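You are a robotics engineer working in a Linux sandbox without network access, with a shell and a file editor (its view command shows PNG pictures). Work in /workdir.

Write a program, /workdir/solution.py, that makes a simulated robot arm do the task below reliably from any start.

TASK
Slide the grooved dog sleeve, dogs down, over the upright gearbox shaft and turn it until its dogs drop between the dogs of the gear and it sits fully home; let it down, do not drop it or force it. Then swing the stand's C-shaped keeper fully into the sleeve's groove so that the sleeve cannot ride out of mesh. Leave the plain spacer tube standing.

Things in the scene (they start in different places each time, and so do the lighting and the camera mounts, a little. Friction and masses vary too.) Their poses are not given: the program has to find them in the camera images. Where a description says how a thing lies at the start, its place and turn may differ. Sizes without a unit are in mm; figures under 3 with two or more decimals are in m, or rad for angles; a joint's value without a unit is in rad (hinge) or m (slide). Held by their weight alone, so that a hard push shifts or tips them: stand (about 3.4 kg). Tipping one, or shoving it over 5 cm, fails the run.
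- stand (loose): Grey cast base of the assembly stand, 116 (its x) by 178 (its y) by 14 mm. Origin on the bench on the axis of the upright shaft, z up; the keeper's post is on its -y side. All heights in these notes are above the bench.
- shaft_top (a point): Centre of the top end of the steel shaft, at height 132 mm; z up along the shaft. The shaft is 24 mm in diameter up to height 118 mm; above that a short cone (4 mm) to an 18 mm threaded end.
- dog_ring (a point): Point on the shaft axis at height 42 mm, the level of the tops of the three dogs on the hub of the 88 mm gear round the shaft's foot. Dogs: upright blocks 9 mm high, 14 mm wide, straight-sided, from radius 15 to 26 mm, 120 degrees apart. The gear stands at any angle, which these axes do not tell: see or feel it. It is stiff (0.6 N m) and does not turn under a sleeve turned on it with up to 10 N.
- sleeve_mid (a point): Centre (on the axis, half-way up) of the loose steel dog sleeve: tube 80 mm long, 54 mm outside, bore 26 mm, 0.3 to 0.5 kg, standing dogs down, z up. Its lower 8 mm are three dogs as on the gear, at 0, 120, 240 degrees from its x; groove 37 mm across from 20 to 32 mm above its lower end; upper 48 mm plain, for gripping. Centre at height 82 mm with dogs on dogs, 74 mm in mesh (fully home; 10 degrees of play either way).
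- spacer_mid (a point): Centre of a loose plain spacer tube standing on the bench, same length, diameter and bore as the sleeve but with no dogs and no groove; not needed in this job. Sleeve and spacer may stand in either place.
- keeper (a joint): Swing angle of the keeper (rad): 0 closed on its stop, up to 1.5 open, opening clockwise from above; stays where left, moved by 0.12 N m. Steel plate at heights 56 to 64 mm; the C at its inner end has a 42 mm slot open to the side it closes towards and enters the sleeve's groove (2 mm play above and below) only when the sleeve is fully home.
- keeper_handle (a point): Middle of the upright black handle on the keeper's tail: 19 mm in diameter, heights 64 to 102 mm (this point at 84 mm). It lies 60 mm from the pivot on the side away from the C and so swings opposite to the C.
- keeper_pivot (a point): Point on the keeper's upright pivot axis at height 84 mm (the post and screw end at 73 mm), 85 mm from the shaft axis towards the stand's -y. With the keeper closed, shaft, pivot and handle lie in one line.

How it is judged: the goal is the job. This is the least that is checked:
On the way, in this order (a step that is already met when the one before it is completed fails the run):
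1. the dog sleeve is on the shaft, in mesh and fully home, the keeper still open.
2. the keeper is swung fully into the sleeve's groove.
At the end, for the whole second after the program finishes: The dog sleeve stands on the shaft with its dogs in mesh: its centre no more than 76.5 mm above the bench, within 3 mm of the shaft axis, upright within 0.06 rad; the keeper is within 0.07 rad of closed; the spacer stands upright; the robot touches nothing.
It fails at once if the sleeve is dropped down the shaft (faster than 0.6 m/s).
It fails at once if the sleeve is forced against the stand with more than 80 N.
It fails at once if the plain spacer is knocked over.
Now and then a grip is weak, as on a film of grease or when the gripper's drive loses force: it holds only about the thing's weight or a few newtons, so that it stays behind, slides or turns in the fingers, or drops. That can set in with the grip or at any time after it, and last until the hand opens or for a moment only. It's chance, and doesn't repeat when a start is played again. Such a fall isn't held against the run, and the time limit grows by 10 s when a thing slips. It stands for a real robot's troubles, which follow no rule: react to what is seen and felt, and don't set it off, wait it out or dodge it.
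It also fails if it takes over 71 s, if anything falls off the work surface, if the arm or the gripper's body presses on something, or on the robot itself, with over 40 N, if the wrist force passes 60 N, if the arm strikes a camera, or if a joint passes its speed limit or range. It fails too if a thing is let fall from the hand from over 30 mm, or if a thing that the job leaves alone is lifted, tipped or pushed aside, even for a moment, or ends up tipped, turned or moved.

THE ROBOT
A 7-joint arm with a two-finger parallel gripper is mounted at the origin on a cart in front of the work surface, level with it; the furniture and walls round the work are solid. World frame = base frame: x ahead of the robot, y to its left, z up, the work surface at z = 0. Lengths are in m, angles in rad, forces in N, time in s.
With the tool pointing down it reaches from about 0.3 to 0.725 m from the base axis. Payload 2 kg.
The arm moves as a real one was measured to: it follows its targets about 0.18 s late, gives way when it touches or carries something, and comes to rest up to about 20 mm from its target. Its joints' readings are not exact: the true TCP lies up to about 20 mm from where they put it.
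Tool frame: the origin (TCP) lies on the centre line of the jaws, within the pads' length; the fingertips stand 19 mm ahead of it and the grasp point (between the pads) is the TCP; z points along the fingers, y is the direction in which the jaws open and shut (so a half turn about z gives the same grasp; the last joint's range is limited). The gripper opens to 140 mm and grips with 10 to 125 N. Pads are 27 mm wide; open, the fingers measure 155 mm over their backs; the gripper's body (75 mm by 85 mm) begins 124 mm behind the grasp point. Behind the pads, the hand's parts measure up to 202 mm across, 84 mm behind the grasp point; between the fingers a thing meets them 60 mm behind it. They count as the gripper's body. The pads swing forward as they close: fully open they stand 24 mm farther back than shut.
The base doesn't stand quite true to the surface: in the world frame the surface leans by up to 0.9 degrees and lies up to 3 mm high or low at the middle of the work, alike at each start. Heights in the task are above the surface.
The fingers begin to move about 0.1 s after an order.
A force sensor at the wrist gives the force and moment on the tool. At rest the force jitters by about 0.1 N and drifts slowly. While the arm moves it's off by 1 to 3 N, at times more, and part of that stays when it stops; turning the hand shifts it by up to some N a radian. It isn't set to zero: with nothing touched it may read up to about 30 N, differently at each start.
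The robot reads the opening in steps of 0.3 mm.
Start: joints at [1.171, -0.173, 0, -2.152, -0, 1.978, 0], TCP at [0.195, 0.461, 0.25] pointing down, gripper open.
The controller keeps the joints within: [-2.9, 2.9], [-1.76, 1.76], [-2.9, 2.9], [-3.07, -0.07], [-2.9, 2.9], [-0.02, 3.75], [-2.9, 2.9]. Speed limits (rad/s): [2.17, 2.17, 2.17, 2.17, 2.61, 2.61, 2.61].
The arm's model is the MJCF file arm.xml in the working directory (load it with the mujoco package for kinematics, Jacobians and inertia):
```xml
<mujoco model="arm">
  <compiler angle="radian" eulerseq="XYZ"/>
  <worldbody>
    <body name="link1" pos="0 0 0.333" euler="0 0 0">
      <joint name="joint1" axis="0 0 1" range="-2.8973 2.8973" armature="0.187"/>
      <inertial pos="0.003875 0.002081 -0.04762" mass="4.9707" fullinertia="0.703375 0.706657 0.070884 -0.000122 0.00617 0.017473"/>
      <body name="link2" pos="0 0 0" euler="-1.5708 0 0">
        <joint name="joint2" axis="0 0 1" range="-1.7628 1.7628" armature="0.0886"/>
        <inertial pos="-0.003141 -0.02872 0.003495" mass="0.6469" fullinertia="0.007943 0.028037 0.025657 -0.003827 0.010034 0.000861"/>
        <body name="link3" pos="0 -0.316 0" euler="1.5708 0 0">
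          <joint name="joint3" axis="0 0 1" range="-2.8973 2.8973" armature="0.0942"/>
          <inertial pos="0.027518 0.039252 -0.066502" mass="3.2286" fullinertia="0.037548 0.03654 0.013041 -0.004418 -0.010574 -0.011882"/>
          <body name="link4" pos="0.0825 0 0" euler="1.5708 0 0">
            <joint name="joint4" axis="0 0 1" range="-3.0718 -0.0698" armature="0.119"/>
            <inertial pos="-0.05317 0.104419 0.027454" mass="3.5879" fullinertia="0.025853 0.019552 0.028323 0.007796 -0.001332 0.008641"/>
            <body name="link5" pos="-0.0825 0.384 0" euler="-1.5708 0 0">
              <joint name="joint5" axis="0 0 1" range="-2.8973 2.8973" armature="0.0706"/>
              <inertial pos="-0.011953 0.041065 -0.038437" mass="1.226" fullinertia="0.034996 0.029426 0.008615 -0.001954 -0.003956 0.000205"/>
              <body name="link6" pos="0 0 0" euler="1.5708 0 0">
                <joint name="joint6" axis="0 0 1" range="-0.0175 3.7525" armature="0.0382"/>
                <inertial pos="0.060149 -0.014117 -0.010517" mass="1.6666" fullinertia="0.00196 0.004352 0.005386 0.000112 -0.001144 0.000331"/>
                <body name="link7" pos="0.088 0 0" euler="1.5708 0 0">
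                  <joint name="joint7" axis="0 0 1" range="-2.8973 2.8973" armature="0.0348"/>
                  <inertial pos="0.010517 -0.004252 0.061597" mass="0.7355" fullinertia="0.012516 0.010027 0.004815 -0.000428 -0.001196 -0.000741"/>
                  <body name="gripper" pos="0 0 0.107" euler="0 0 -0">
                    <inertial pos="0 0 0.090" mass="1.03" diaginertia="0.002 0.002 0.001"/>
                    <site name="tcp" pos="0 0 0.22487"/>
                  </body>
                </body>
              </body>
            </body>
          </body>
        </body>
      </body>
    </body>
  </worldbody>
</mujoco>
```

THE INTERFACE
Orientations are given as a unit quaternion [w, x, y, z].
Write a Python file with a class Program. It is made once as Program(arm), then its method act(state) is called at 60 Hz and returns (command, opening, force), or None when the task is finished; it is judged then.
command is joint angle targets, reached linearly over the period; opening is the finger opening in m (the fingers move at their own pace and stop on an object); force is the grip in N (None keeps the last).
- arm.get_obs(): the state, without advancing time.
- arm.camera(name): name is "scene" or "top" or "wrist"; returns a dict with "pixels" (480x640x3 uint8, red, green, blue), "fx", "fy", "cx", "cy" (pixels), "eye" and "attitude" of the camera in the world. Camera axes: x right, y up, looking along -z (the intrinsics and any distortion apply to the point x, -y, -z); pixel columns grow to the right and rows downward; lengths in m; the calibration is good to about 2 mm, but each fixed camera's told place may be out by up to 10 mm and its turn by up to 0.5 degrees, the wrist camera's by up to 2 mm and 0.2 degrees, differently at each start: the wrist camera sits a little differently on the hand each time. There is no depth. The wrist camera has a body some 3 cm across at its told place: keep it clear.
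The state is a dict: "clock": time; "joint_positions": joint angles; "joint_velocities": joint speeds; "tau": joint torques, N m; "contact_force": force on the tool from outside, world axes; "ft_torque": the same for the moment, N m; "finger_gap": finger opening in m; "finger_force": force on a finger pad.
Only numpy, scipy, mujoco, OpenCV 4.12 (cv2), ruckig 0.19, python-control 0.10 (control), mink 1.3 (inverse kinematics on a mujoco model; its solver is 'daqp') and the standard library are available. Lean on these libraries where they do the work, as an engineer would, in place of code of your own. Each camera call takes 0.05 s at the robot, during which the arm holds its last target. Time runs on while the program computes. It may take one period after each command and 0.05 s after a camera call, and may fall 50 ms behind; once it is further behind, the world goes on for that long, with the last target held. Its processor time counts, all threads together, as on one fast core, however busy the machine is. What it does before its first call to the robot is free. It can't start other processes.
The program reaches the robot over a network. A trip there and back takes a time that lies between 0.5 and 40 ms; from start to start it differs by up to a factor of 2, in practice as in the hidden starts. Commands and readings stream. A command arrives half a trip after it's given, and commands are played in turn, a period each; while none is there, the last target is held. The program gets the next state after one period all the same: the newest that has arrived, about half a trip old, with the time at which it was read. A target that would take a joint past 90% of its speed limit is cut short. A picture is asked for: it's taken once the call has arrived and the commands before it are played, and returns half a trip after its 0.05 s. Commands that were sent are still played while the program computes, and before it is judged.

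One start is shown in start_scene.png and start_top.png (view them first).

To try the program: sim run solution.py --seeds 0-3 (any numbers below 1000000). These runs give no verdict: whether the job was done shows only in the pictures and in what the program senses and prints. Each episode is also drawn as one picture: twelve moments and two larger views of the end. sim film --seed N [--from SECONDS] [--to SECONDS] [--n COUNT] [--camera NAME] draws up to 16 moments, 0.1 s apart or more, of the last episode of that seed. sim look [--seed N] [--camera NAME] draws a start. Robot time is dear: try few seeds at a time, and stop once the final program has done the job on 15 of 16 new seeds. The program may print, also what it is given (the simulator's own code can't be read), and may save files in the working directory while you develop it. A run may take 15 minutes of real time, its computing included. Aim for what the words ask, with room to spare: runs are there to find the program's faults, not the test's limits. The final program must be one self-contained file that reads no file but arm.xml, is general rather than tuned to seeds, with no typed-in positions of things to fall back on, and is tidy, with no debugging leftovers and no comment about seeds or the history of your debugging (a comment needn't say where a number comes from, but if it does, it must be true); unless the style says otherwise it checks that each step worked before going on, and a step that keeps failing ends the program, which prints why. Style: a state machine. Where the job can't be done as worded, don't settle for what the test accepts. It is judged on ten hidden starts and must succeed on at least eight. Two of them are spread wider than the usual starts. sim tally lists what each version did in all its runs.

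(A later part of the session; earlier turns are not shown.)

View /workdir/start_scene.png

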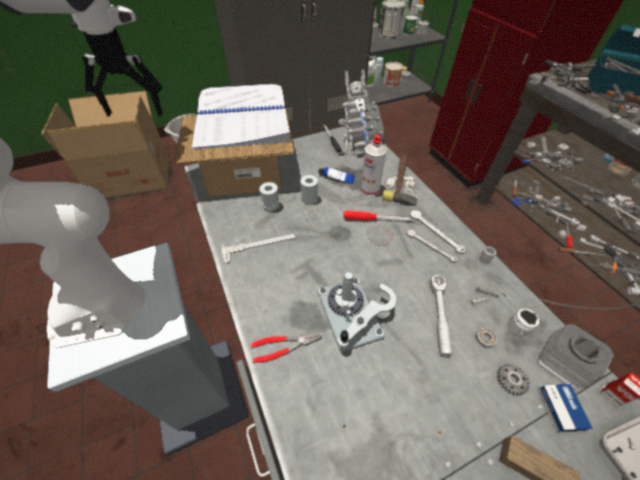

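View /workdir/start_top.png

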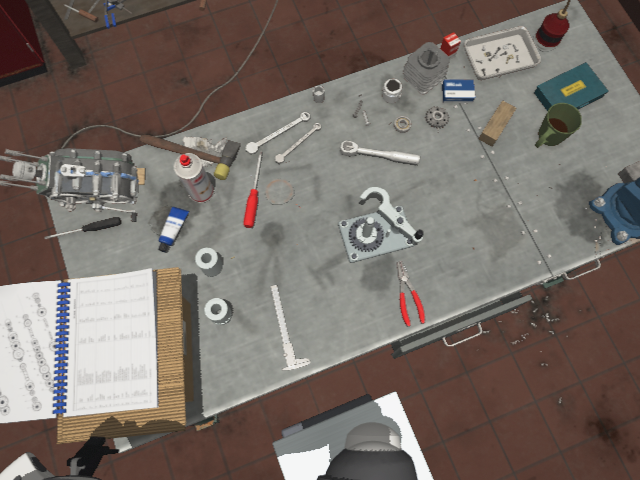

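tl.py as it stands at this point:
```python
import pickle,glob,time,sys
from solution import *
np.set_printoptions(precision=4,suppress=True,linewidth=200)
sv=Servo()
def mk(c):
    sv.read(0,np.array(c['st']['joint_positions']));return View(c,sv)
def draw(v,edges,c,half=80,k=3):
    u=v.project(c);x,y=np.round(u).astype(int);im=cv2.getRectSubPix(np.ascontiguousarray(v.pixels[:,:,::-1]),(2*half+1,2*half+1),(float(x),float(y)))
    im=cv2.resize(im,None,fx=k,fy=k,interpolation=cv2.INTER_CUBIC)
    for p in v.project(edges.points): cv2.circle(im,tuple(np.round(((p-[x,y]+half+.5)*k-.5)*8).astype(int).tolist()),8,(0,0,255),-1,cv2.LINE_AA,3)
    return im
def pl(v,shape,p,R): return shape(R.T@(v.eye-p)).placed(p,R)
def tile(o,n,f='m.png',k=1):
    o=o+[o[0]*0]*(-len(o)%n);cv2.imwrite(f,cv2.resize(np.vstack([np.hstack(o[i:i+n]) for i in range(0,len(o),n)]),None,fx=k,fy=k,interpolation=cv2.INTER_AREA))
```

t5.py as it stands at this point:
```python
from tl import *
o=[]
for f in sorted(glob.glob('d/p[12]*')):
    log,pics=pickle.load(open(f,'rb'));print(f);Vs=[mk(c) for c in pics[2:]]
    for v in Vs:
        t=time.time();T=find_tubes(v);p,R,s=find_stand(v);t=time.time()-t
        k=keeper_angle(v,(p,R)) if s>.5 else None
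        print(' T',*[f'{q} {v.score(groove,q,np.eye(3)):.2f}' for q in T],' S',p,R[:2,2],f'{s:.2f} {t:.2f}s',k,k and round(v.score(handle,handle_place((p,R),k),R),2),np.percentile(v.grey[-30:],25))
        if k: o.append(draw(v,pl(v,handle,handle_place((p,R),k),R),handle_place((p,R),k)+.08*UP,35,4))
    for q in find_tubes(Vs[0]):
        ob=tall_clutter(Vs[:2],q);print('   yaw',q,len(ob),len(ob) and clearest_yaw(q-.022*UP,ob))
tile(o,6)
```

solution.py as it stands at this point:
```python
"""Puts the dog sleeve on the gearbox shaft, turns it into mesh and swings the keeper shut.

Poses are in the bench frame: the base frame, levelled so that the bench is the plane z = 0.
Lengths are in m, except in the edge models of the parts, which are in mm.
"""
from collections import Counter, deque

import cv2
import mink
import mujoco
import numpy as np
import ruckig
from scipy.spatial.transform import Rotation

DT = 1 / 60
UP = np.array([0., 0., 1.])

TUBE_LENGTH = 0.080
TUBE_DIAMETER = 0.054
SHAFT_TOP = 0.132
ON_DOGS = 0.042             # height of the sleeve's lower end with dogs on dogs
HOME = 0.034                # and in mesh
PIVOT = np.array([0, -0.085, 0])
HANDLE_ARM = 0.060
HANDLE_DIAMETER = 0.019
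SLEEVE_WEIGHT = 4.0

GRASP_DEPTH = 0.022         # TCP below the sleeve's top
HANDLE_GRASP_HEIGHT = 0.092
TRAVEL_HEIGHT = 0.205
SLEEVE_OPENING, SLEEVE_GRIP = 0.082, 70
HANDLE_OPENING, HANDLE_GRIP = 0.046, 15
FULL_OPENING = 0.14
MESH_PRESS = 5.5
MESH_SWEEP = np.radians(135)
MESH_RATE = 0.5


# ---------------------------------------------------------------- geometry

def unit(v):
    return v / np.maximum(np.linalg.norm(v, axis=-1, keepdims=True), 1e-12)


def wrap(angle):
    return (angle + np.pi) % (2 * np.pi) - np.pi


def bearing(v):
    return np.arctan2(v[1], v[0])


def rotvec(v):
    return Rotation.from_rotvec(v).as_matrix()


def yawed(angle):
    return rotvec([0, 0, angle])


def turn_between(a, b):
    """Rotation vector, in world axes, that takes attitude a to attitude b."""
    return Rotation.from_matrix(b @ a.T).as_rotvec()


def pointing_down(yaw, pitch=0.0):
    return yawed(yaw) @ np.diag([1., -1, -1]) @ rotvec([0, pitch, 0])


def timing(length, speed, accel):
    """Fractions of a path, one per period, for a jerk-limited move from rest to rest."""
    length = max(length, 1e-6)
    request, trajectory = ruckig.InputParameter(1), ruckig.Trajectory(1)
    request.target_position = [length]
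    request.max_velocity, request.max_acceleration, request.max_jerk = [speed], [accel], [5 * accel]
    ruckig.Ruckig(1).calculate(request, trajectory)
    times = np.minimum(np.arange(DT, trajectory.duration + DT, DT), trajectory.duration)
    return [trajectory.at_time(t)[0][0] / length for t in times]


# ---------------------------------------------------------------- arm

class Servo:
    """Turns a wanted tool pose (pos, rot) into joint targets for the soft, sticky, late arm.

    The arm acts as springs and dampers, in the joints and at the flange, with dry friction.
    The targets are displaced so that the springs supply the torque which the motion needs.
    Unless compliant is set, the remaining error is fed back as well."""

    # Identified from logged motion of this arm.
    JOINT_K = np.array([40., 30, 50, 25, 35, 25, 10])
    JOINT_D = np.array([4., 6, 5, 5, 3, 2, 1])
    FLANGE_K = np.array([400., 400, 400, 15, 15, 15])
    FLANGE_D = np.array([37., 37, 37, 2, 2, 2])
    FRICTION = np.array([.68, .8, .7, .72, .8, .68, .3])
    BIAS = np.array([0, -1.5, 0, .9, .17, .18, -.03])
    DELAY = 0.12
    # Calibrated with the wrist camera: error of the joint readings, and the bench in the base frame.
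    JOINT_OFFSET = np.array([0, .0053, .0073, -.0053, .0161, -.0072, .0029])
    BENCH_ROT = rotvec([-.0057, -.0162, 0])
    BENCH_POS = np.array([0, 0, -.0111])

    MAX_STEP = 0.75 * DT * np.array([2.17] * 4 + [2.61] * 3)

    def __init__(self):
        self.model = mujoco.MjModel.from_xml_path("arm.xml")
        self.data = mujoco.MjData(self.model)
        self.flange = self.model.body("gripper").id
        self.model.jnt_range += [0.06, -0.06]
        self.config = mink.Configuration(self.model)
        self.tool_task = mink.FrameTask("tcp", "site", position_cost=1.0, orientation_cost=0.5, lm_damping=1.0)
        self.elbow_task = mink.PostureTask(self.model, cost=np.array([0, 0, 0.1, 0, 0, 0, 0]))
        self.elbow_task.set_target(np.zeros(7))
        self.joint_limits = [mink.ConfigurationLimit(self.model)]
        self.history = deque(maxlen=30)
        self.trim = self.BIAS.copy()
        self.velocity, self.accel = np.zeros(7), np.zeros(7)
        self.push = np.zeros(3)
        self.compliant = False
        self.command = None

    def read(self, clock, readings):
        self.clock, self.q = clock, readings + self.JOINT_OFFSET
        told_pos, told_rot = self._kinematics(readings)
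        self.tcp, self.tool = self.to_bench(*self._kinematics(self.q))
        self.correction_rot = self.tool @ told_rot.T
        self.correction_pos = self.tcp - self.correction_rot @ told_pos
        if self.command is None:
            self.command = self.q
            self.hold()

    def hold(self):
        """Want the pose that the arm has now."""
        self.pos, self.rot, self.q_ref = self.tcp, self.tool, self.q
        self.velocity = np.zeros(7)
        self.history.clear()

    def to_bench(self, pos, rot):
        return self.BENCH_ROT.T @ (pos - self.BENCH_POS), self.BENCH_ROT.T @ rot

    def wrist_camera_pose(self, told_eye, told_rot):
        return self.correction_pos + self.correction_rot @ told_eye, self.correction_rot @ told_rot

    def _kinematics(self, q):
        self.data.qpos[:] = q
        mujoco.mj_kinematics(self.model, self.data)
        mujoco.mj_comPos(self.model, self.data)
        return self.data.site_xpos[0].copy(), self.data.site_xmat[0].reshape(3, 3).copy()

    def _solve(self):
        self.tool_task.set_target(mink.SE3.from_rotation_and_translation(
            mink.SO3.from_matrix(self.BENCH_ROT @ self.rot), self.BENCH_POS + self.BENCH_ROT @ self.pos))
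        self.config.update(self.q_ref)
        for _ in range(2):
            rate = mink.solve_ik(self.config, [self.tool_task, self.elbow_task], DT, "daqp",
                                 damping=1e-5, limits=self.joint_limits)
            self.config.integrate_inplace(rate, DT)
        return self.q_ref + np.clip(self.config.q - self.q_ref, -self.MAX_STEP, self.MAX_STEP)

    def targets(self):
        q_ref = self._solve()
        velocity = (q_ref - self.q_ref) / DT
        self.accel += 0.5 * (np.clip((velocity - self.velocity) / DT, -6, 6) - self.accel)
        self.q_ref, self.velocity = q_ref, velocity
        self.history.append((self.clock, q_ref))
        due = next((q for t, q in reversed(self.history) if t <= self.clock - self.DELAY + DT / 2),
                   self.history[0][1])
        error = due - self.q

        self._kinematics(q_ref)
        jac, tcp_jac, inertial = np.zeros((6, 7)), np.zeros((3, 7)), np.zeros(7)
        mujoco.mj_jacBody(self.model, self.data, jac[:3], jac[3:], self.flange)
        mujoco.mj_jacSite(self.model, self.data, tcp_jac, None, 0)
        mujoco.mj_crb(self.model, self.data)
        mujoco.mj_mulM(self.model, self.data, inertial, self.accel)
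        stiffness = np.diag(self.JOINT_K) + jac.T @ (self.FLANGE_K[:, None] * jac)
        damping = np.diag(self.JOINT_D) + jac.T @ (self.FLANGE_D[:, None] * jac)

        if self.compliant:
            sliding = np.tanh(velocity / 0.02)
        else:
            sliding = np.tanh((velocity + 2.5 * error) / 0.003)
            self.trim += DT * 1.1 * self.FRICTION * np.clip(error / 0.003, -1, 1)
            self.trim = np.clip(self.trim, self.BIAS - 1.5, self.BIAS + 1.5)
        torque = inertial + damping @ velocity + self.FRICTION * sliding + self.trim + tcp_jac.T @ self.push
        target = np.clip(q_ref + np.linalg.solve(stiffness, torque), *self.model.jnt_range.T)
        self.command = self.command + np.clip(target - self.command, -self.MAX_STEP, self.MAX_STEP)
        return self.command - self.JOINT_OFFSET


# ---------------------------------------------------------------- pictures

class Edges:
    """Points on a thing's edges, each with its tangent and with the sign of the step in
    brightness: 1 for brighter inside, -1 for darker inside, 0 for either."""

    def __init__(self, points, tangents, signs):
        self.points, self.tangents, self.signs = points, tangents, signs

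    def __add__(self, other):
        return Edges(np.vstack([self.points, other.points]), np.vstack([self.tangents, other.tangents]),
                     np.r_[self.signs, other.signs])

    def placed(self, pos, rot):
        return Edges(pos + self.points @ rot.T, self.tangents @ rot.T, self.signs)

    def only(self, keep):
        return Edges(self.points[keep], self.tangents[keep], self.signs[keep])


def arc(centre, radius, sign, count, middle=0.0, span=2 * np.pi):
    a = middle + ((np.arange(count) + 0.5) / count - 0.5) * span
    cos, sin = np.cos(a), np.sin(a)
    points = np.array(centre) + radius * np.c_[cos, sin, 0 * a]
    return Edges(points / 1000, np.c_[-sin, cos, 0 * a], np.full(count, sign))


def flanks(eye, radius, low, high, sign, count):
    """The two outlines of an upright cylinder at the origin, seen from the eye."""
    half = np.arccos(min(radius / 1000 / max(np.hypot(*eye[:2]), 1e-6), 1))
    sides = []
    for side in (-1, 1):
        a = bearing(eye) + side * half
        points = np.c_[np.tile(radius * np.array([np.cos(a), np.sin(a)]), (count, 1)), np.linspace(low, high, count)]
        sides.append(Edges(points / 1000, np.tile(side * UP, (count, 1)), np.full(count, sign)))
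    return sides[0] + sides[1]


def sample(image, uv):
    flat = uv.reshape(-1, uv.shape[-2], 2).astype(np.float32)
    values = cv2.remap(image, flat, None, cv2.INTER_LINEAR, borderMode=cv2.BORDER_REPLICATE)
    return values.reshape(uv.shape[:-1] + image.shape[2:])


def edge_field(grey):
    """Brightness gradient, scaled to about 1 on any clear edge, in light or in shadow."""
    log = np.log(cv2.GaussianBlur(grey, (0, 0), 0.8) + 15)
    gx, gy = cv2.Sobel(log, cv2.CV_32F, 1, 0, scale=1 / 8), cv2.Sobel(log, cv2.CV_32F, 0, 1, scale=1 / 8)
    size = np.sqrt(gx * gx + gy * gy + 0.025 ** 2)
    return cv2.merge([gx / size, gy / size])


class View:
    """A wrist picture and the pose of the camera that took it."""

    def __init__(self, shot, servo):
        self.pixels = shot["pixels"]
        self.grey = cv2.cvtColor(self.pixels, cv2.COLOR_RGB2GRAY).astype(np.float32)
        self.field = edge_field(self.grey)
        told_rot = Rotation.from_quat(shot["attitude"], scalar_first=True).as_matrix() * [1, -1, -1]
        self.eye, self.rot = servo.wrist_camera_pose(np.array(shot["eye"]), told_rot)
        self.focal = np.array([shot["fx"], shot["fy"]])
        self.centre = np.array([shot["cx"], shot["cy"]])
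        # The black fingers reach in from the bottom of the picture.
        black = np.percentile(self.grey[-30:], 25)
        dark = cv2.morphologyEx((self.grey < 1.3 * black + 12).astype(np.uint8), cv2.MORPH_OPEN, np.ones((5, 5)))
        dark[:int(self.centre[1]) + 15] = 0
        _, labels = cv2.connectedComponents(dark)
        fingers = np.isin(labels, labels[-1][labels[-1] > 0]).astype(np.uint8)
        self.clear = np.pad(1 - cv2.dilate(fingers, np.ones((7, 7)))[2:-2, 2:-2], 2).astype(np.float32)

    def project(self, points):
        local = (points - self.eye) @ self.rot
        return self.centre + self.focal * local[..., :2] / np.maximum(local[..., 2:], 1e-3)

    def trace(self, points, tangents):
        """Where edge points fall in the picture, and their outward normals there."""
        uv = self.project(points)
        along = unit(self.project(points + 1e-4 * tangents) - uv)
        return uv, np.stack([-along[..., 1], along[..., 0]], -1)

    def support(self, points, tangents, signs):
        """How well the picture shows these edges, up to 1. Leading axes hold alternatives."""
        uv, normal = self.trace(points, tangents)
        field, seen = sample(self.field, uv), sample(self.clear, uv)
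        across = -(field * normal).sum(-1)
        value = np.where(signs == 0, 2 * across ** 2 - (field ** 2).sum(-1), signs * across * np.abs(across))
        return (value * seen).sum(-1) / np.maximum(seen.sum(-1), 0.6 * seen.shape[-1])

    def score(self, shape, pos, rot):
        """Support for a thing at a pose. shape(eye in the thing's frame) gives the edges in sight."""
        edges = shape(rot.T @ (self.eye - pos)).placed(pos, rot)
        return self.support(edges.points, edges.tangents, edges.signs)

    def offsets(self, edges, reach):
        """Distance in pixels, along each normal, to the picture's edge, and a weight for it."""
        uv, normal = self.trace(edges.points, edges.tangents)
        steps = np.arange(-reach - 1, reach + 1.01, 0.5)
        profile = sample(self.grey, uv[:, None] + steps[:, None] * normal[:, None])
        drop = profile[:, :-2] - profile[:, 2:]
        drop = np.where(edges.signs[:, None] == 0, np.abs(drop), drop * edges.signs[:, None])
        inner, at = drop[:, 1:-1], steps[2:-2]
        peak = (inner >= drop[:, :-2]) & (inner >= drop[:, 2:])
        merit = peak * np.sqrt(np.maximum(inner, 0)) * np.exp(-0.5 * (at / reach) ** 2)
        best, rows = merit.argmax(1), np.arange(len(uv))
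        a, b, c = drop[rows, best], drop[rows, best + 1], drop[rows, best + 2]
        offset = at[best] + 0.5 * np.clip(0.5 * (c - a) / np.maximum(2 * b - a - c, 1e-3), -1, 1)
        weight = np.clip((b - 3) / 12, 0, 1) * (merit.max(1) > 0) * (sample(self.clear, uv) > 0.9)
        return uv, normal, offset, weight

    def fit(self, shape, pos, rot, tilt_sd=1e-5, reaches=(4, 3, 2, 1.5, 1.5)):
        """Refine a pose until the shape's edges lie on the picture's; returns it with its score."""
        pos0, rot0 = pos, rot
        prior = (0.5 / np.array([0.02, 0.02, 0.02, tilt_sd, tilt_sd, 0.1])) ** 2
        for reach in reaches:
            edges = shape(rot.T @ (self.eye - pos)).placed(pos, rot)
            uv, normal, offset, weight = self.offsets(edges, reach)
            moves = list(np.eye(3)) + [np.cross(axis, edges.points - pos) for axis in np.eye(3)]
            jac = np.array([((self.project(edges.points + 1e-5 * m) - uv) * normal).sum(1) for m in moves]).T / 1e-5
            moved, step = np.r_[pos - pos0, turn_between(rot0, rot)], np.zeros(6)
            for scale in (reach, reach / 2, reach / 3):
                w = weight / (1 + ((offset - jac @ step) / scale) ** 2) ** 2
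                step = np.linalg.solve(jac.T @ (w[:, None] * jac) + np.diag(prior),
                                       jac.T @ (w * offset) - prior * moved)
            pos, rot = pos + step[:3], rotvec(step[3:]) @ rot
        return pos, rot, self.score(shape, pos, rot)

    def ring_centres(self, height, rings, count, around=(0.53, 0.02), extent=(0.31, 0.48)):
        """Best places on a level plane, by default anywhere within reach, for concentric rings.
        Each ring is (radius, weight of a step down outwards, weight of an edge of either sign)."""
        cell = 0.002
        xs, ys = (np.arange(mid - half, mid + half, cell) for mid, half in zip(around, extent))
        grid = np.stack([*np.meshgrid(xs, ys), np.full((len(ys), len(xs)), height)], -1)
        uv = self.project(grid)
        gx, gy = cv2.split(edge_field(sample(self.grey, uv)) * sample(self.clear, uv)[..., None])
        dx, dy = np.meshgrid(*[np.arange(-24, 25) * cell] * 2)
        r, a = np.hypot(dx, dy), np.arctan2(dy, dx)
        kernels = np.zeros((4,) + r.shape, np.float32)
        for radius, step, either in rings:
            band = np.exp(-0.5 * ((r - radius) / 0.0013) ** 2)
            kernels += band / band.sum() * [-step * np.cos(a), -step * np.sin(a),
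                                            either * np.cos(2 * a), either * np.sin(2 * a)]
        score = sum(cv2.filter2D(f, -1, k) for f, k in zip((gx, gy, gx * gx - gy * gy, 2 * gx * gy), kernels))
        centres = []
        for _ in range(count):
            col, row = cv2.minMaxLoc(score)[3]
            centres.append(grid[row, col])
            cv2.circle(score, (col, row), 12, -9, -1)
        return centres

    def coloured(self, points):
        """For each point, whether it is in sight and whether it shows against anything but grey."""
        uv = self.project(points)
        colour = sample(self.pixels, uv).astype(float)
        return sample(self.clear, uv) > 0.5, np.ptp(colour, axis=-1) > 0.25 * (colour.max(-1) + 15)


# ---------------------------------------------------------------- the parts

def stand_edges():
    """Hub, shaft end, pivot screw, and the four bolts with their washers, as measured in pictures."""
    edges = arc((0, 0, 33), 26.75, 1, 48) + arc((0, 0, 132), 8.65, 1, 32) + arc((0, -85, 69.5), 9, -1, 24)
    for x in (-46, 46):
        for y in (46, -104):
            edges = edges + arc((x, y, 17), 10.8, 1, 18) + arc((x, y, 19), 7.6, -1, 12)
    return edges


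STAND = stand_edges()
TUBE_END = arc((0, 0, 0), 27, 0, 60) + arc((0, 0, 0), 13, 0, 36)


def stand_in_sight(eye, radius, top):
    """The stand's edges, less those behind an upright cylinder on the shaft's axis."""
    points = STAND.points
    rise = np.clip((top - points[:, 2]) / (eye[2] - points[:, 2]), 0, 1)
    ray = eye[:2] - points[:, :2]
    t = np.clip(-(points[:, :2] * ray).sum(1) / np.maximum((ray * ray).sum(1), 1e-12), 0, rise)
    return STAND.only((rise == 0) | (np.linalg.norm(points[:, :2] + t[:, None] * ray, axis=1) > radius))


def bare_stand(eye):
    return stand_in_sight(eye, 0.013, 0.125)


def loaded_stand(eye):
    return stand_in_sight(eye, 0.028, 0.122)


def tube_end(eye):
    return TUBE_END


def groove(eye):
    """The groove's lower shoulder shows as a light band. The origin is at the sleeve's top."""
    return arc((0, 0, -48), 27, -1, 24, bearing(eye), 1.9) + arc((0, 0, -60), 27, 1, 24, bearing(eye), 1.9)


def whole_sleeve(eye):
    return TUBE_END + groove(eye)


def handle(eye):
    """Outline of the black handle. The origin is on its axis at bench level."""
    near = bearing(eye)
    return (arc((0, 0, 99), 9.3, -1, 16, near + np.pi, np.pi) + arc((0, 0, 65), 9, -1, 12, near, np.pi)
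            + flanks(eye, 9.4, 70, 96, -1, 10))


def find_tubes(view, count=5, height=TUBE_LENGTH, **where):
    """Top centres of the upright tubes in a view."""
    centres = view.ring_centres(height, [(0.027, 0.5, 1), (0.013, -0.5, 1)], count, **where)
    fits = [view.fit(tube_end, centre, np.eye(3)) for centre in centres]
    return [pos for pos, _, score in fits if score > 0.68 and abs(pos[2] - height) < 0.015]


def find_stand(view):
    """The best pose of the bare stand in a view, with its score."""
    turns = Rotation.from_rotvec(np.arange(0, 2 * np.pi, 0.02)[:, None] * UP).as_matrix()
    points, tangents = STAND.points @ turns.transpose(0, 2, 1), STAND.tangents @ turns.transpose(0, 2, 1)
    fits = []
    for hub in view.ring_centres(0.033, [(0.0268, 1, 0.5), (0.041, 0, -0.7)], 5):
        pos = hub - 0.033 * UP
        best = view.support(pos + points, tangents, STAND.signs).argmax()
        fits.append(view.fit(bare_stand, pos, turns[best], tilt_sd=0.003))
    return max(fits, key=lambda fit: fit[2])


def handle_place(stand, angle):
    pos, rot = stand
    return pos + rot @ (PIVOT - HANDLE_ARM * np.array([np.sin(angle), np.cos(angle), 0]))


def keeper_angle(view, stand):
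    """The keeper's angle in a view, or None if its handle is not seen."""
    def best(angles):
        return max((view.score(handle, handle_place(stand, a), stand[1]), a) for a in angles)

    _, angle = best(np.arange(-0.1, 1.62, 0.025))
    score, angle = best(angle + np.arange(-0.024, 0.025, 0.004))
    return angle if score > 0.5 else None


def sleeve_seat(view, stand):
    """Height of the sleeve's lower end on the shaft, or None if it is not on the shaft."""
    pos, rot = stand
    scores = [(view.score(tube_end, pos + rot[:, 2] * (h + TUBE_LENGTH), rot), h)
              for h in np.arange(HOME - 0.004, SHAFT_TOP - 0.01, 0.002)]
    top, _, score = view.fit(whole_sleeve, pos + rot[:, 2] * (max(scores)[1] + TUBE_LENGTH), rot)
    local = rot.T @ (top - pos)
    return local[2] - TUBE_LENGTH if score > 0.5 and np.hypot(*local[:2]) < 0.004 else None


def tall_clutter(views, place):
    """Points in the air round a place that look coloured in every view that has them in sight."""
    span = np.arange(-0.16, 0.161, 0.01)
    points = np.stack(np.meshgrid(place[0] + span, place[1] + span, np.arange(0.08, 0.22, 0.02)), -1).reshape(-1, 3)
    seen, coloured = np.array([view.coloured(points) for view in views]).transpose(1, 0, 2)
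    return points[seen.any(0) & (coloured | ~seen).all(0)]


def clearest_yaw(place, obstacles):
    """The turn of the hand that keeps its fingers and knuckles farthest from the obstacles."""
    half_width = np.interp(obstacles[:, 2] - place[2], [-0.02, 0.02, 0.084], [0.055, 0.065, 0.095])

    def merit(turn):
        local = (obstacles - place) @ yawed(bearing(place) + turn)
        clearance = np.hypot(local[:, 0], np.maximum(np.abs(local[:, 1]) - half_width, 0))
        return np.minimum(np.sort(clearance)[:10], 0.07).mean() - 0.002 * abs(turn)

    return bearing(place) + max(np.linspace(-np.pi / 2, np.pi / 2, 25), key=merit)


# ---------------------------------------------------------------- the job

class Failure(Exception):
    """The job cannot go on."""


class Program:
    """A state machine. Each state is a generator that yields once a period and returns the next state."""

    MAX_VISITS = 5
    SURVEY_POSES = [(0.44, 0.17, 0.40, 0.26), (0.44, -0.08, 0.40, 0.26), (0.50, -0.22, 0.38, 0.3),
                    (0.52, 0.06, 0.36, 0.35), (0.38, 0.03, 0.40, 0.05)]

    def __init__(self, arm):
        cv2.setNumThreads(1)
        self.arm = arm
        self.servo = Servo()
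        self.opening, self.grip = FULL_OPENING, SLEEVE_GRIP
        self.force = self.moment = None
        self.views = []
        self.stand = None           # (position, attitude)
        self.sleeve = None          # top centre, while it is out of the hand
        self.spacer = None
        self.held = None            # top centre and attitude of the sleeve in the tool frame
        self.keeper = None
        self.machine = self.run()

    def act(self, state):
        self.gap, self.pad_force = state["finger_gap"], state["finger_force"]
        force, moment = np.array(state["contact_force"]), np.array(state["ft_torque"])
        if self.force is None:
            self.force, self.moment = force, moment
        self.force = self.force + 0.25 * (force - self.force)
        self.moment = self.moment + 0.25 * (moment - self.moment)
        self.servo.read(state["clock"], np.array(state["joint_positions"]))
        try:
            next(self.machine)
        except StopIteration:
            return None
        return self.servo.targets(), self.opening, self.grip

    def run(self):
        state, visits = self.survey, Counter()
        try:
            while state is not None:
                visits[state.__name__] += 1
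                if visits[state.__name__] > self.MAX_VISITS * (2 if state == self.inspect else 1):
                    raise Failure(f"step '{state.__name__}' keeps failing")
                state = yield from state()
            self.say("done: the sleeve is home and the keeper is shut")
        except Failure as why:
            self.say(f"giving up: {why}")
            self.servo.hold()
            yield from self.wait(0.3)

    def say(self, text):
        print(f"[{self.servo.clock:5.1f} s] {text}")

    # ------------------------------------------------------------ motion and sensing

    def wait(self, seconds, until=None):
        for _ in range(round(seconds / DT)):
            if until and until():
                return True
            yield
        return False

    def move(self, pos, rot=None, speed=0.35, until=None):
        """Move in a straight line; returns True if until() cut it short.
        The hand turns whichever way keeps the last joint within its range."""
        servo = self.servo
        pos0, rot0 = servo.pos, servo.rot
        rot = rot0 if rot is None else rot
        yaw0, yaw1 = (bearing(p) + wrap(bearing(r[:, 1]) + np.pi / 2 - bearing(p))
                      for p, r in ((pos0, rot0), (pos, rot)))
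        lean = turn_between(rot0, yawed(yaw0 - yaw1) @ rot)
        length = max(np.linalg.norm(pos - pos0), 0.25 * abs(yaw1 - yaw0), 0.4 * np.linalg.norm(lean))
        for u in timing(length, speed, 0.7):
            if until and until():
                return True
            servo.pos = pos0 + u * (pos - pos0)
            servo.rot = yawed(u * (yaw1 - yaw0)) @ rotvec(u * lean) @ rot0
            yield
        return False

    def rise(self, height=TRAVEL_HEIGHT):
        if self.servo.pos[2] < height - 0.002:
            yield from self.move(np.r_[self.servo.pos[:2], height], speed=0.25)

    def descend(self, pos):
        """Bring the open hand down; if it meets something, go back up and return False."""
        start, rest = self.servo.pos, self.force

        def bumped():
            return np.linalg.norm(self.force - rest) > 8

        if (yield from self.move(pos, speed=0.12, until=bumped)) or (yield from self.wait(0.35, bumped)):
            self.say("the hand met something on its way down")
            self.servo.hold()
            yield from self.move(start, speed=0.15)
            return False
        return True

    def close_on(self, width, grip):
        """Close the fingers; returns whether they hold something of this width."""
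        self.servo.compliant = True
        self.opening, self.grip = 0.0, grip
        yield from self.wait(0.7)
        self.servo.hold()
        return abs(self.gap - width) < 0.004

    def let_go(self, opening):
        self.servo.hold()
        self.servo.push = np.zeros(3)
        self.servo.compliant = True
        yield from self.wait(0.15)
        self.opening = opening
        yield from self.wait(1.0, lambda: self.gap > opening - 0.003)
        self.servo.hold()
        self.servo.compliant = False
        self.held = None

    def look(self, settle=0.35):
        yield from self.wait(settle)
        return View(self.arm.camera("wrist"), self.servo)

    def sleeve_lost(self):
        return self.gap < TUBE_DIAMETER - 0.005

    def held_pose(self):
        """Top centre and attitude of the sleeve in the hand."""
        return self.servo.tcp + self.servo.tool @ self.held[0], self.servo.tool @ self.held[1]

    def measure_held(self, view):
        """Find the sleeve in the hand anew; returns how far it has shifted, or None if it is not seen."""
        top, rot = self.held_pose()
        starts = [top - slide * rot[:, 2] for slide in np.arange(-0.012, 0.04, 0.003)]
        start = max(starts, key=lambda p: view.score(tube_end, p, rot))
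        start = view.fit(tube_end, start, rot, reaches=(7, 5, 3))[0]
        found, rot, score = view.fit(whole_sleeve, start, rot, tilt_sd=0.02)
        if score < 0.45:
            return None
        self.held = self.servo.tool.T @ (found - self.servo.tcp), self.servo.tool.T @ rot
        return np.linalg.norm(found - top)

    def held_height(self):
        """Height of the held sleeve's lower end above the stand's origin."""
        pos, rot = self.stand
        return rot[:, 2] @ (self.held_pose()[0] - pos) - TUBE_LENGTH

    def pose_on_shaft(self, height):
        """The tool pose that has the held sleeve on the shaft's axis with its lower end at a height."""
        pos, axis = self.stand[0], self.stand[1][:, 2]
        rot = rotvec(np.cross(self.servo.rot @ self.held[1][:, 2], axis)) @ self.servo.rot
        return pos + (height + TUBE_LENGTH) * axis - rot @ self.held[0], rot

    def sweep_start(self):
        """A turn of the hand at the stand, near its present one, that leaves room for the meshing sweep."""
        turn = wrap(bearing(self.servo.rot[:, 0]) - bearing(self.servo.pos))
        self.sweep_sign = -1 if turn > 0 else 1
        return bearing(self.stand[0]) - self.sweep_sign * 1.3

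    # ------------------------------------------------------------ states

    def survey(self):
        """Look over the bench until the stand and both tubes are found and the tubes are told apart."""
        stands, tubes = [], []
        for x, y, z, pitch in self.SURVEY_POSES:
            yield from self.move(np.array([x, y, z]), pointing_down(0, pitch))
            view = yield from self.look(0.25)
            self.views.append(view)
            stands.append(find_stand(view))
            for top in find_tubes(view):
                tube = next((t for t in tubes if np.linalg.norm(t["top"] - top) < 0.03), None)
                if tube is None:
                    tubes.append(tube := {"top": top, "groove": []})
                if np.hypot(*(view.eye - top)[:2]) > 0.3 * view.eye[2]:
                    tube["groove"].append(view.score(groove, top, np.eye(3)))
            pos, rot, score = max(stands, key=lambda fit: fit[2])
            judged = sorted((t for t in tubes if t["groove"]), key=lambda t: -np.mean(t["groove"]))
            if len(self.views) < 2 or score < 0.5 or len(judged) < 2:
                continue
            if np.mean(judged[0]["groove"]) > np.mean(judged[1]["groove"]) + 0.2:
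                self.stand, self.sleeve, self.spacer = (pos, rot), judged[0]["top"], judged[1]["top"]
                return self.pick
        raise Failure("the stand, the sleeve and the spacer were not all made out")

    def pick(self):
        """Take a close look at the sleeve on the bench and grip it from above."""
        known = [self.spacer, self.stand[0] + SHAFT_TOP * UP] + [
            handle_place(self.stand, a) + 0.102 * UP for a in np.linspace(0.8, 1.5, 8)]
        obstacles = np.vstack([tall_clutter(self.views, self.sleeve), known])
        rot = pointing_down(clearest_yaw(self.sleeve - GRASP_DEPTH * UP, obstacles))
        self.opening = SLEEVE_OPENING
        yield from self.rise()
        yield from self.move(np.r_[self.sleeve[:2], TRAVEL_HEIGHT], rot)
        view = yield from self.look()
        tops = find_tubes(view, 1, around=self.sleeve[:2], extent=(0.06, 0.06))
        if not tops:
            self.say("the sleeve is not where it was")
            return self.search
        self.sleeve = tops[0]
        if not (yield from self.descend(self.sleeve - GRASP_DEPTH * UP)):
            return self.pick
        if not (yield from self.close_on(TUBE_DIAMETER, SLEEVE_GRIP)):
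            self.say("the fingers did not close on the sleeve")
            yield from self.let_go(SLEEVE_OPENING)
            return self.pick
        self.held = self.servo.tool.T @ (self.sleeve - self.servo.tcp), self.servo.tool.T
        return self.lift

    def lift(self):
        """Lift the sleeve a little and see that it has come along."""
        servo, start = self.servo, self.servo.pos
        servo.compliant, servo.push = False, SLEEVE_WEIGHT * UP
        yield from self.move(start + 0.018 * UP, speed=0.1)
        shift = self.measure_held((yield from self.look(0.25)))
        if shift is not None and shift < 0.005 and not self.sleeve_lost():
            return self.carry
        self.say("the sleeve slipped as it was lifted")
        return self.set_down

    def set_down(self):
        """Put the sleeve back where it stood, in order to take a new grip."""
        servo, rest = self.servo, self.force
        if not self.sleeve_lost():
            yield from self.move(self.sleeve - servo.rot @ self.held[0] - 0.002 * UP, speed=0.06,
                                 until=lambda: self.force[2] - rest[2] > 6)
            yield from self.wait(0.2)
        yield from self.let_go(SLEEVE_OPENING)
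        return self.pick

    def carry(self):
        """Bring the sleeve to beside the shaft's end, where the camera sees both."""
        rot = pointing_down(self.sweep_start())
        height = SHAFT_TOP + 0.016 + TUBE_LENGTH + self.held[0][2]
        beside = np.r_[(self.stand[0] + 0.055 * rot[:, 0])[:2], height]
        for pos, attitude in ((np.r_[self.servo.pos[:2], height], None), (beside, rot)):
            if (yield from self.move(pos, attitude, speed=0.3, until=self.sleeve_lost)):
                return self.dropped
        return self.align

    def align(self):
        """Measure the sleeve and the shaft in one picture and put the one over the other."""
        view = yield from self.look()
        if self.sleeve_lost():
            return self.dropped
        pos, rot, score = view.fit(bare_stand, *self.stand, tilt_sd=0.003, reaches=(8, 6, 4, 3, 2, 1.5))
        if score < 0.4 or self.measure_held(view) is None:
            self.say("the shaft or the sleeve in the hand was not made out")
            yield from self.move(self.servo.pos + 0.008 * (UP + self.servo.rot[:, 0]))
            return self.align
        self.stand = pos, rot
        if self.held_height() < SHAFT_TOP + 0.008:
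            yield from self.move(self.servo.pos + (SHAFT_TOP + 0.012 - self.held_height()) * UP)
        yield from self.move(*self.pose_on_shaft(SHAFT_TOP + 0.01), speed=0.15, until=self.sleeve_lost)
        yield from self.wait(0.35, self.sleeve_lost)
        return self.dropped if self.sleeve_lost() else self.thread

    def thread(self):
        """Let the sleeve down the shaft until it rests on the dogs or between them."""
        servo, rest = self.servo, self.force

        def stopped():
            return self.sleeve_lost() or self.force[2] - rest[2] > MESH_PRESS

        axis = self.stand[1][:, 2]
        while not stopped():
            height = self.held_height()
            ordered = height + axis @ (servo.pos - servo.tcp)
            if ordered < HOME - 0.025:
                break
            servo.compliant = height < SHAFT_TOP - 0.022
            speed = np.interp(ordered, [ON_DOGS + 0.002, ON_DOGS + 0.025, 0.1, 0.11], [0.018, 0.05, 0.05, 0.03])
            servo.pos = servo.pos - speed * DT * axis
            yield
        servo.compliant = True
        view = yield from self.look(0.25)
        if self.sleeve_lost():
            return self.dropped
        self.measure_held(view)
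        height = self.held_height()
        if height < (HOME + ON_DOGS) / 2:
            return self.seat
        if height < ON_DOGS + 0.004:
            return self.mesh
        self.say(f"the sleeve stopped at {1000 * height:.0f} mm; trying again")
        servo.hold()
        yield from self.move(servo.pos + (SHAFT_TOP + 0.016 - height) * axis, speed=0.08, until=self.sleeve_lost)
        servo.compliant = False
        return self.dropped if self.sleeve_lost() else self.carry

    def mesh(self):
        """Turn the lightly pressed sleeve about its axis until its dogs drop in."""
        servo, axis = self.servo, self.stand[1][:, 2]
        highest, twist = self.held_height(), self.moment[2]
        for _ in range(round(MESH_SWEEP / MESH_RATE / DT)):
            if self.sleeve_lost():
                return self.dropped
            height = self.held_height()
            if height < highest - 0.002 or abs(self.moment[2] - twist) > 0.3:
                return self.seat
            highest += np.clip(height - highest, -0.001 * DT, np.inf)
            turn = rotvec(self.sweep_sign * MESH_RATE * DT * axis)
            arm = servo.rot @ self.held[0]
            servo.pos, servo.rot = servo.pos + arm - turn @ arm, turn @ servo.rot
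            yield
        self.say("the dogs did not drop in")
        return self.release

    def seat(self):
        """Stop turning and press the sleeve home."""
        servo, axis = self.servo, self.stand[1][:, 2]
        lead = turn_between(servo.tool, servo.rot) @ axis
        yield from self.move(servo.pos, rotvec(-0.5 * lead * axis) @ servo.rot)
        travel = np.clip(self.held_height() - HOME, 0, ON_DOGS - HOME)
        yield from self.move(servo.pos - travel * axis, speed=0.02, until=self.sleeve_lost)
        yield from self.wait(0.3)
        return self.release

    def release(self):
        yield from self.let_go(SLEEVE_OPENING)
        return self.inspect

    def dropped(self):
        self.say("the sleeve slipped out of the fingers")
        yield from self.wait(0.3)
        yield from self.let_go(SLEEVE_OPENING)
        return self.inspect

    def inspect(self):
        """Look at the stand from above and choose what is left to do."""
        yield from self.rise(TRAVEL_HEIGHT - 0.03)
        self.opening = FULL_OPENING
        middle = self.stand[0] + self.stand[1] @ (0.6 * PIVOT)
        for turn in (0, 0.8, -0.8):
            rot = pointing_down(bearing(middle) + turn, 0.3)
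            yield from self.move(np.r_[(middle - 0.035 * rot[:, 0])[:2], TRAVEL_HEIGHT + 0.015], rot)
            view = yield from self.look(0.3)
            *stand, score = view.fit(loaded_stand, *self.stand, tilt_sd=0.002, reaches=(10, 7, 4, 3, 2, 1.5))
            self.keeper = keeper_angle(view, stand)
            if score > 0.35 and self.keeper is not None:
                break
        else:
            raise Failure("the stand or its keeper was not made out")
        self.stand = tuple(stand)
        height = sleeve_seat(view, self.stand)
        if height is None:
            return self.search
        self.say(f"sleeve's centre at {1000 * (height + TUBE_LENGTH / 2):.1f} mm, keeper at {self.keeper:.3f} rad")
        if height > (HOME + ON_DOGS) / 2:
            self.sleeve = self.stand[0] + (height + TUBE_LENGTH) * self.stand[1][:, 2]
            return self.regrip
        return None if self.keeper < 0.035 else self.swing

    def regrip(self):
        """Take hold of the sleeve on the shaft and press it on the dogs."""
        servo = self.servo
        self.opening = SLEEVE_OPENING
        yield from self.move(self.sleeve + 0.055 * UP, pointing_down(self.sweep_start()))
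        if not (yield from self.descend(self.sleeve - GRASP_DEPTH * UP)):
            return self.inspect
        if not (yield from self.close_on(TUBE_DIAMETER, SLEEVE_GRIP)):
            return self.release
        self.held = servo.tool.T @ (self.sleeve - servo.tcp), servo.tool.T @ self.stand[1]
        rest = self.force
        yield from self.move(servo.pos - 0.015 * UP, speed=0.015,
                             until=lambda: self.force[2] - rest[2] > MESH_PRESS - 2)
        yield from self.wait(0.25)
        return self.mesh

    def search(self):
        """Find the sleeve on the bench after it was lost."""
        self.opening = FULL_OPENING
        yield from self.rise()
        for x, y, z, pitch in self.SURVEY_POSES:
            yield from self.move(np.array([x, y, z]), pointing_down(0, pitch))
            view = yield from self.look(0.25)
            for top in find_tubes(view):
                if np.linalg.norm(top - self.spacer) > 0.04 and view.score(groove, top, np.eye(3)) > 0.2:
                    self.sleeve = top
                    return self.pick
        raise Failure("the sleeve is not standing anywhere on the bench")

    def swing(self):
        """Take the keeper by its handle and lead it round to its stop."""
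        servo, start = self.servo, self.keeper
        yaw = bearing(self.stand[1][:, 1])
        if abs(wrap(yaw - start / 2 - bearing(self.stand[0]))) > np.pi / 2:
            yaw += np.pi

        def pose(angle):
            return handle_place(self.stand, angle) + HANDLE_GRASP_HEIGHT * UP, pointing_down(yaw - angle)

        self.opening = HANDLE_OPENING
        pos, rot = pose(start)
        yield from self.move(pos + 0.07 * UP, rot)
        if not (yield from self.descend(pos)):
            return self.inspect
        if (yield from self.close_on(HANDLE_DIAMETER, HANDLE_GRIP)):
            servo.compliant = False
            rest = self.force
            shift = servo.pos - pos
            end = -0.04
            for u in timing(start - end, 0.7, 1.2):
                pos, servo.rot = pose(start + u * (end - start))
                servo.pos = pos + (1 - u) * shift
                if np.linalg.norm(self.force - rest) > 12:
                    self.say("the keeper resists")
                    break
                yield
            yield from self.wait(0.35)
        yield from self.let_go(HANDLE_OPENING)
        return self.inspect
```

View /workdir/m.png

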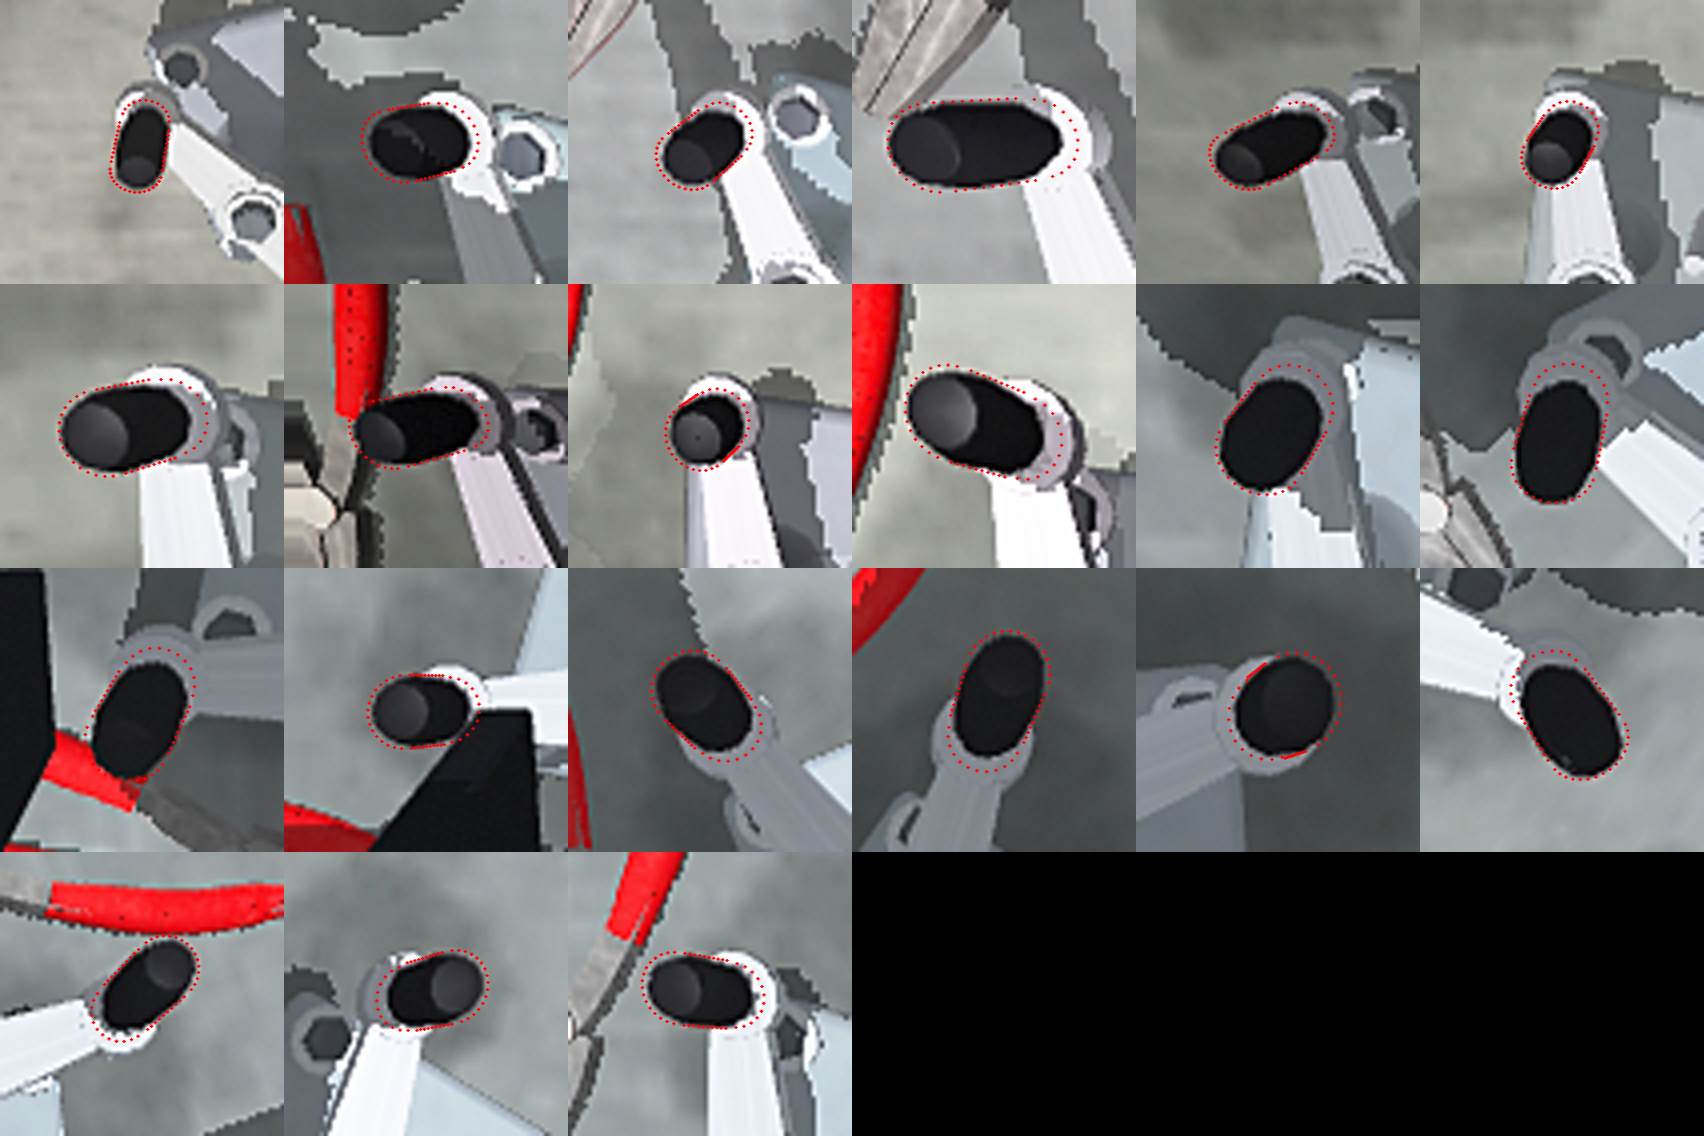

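```bash
cd /workdir; cat > t6.py <<'E'
from tl import *
r=[]
for f in sorted(glob.glob('d/p[12]*')):
    log,pics=pickle.load(open(f,'rb'))
    for v in [mk(c) for c in pics[2:]]:
        for q in find_tubes(v):
            q=q+(v.eye-q)*(.0795-q[2])/(v.eye-q)[2];uv,n,off,w=v.offsets(TUBE_END.placed(q,np.eye(3)),2);k=np.linalg.norm(v.eye-q)/.395
            r.append((k,np.average(off[:60],weights=w[:60])*k,np.average(off[60:],weights=w[60:])*k))
r=np.array(r);print(r[r[:,0]<1.1].mean(0),r[r[:,0]>1.1].mean(0),r.std(0))
E
python3 t6.py
python3 - <<'E'
s=open('solution.py').read()
s=s.replace('''(arc((0, 0, 99), 9.3, -1, 16, near + np.pi, np.pi) + arc((0, 0, 65), 9, -1, 12, near, np.pi)
            + flanks(eye, 9.4, 70, 96, -1, 10))''','''(arc((0, 0, 98), 8.7, -1, 16, near + np.pi, np.pi) + arc((0, 0, 71), 7.6, -1, 12, near, np.pi)
            + flanks(eye, 8.8, 78, 96, -1, 8))''')
s=s.replace("arc((0, 0, 0), 27, 0, 60)","arc((0, 0, 0), 26.8, 0, 60)")
open('solution.py','w').write(s)
E
python3 t5.py | grep -o 's [01]\.[0-9]* [0-9.]*' | tr '\n' ' '
cat > go.sh <<'E'
cat solution.py devtail.py > dev.py; sim run dev.py --seeds $1
E
sh go.sh 0
```

```text
[ 1.0171 -0.2323  0.1322] [ 1.3967 -0.1839  0.0788] [0.2199 0.0992 0.0821]
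s 1.1249999999999996 0.97 s 1.1669999999999996 0.95 s 1.0619999999999996 0.96 s 1.0619999999999996 0.95 s 1.3289999999999995 0.95 s 1.3289999999999995 0.97 s 1.3329999999999995 0.98 s 1.3669999999999995 0.89 s 1.3669999999999995 0.96 s 1.3629999999999995 0.97 s 1.2919999999999996 0.97 s 1.2959999999999996 0.96 s 1.2879999999999996 0.94 s 1.2919999999999996 0.7 s 1.2959999999999996 0.96 s 1.2959999999999996 0.96 s 1.2959999999999996 0.96 s 1.2919999999999996 0.96 s 1.3039999999999996 0.96 s 1.2919999999999996 0.96 s 1.2879999999999996 0.96 seed 0: ran (33.84 s, 0.39 s of it while the program computed)
  peaks (forces smoothed over 0.04 s; joint_speed as a share of its limit): {'wrist_N': 9.61, 'joint_speed': 0.68}
  printed:
    [ 22.7 s] sleeve's centre at 74.1 mm, keeper at 1.300 rad
    [ 32.4 s] sleeve's centre at 74.1 mm, keeper at -0.008 rad
    [ 32.4 s] done: the sleeve is home and the keeper is shut
    d/r_1799221191984.pkl survey@0.0 pick@4.1 lift@8.8 carry@9.6 align@12.0 thread@13.5 mesh@17.1 seat@18.9 release@20.0 inspect@20.4 swing@22.7 inspect@29.2
seed 0 drawn, picture: /workdir/pics/film_8_0.png
1 run
```

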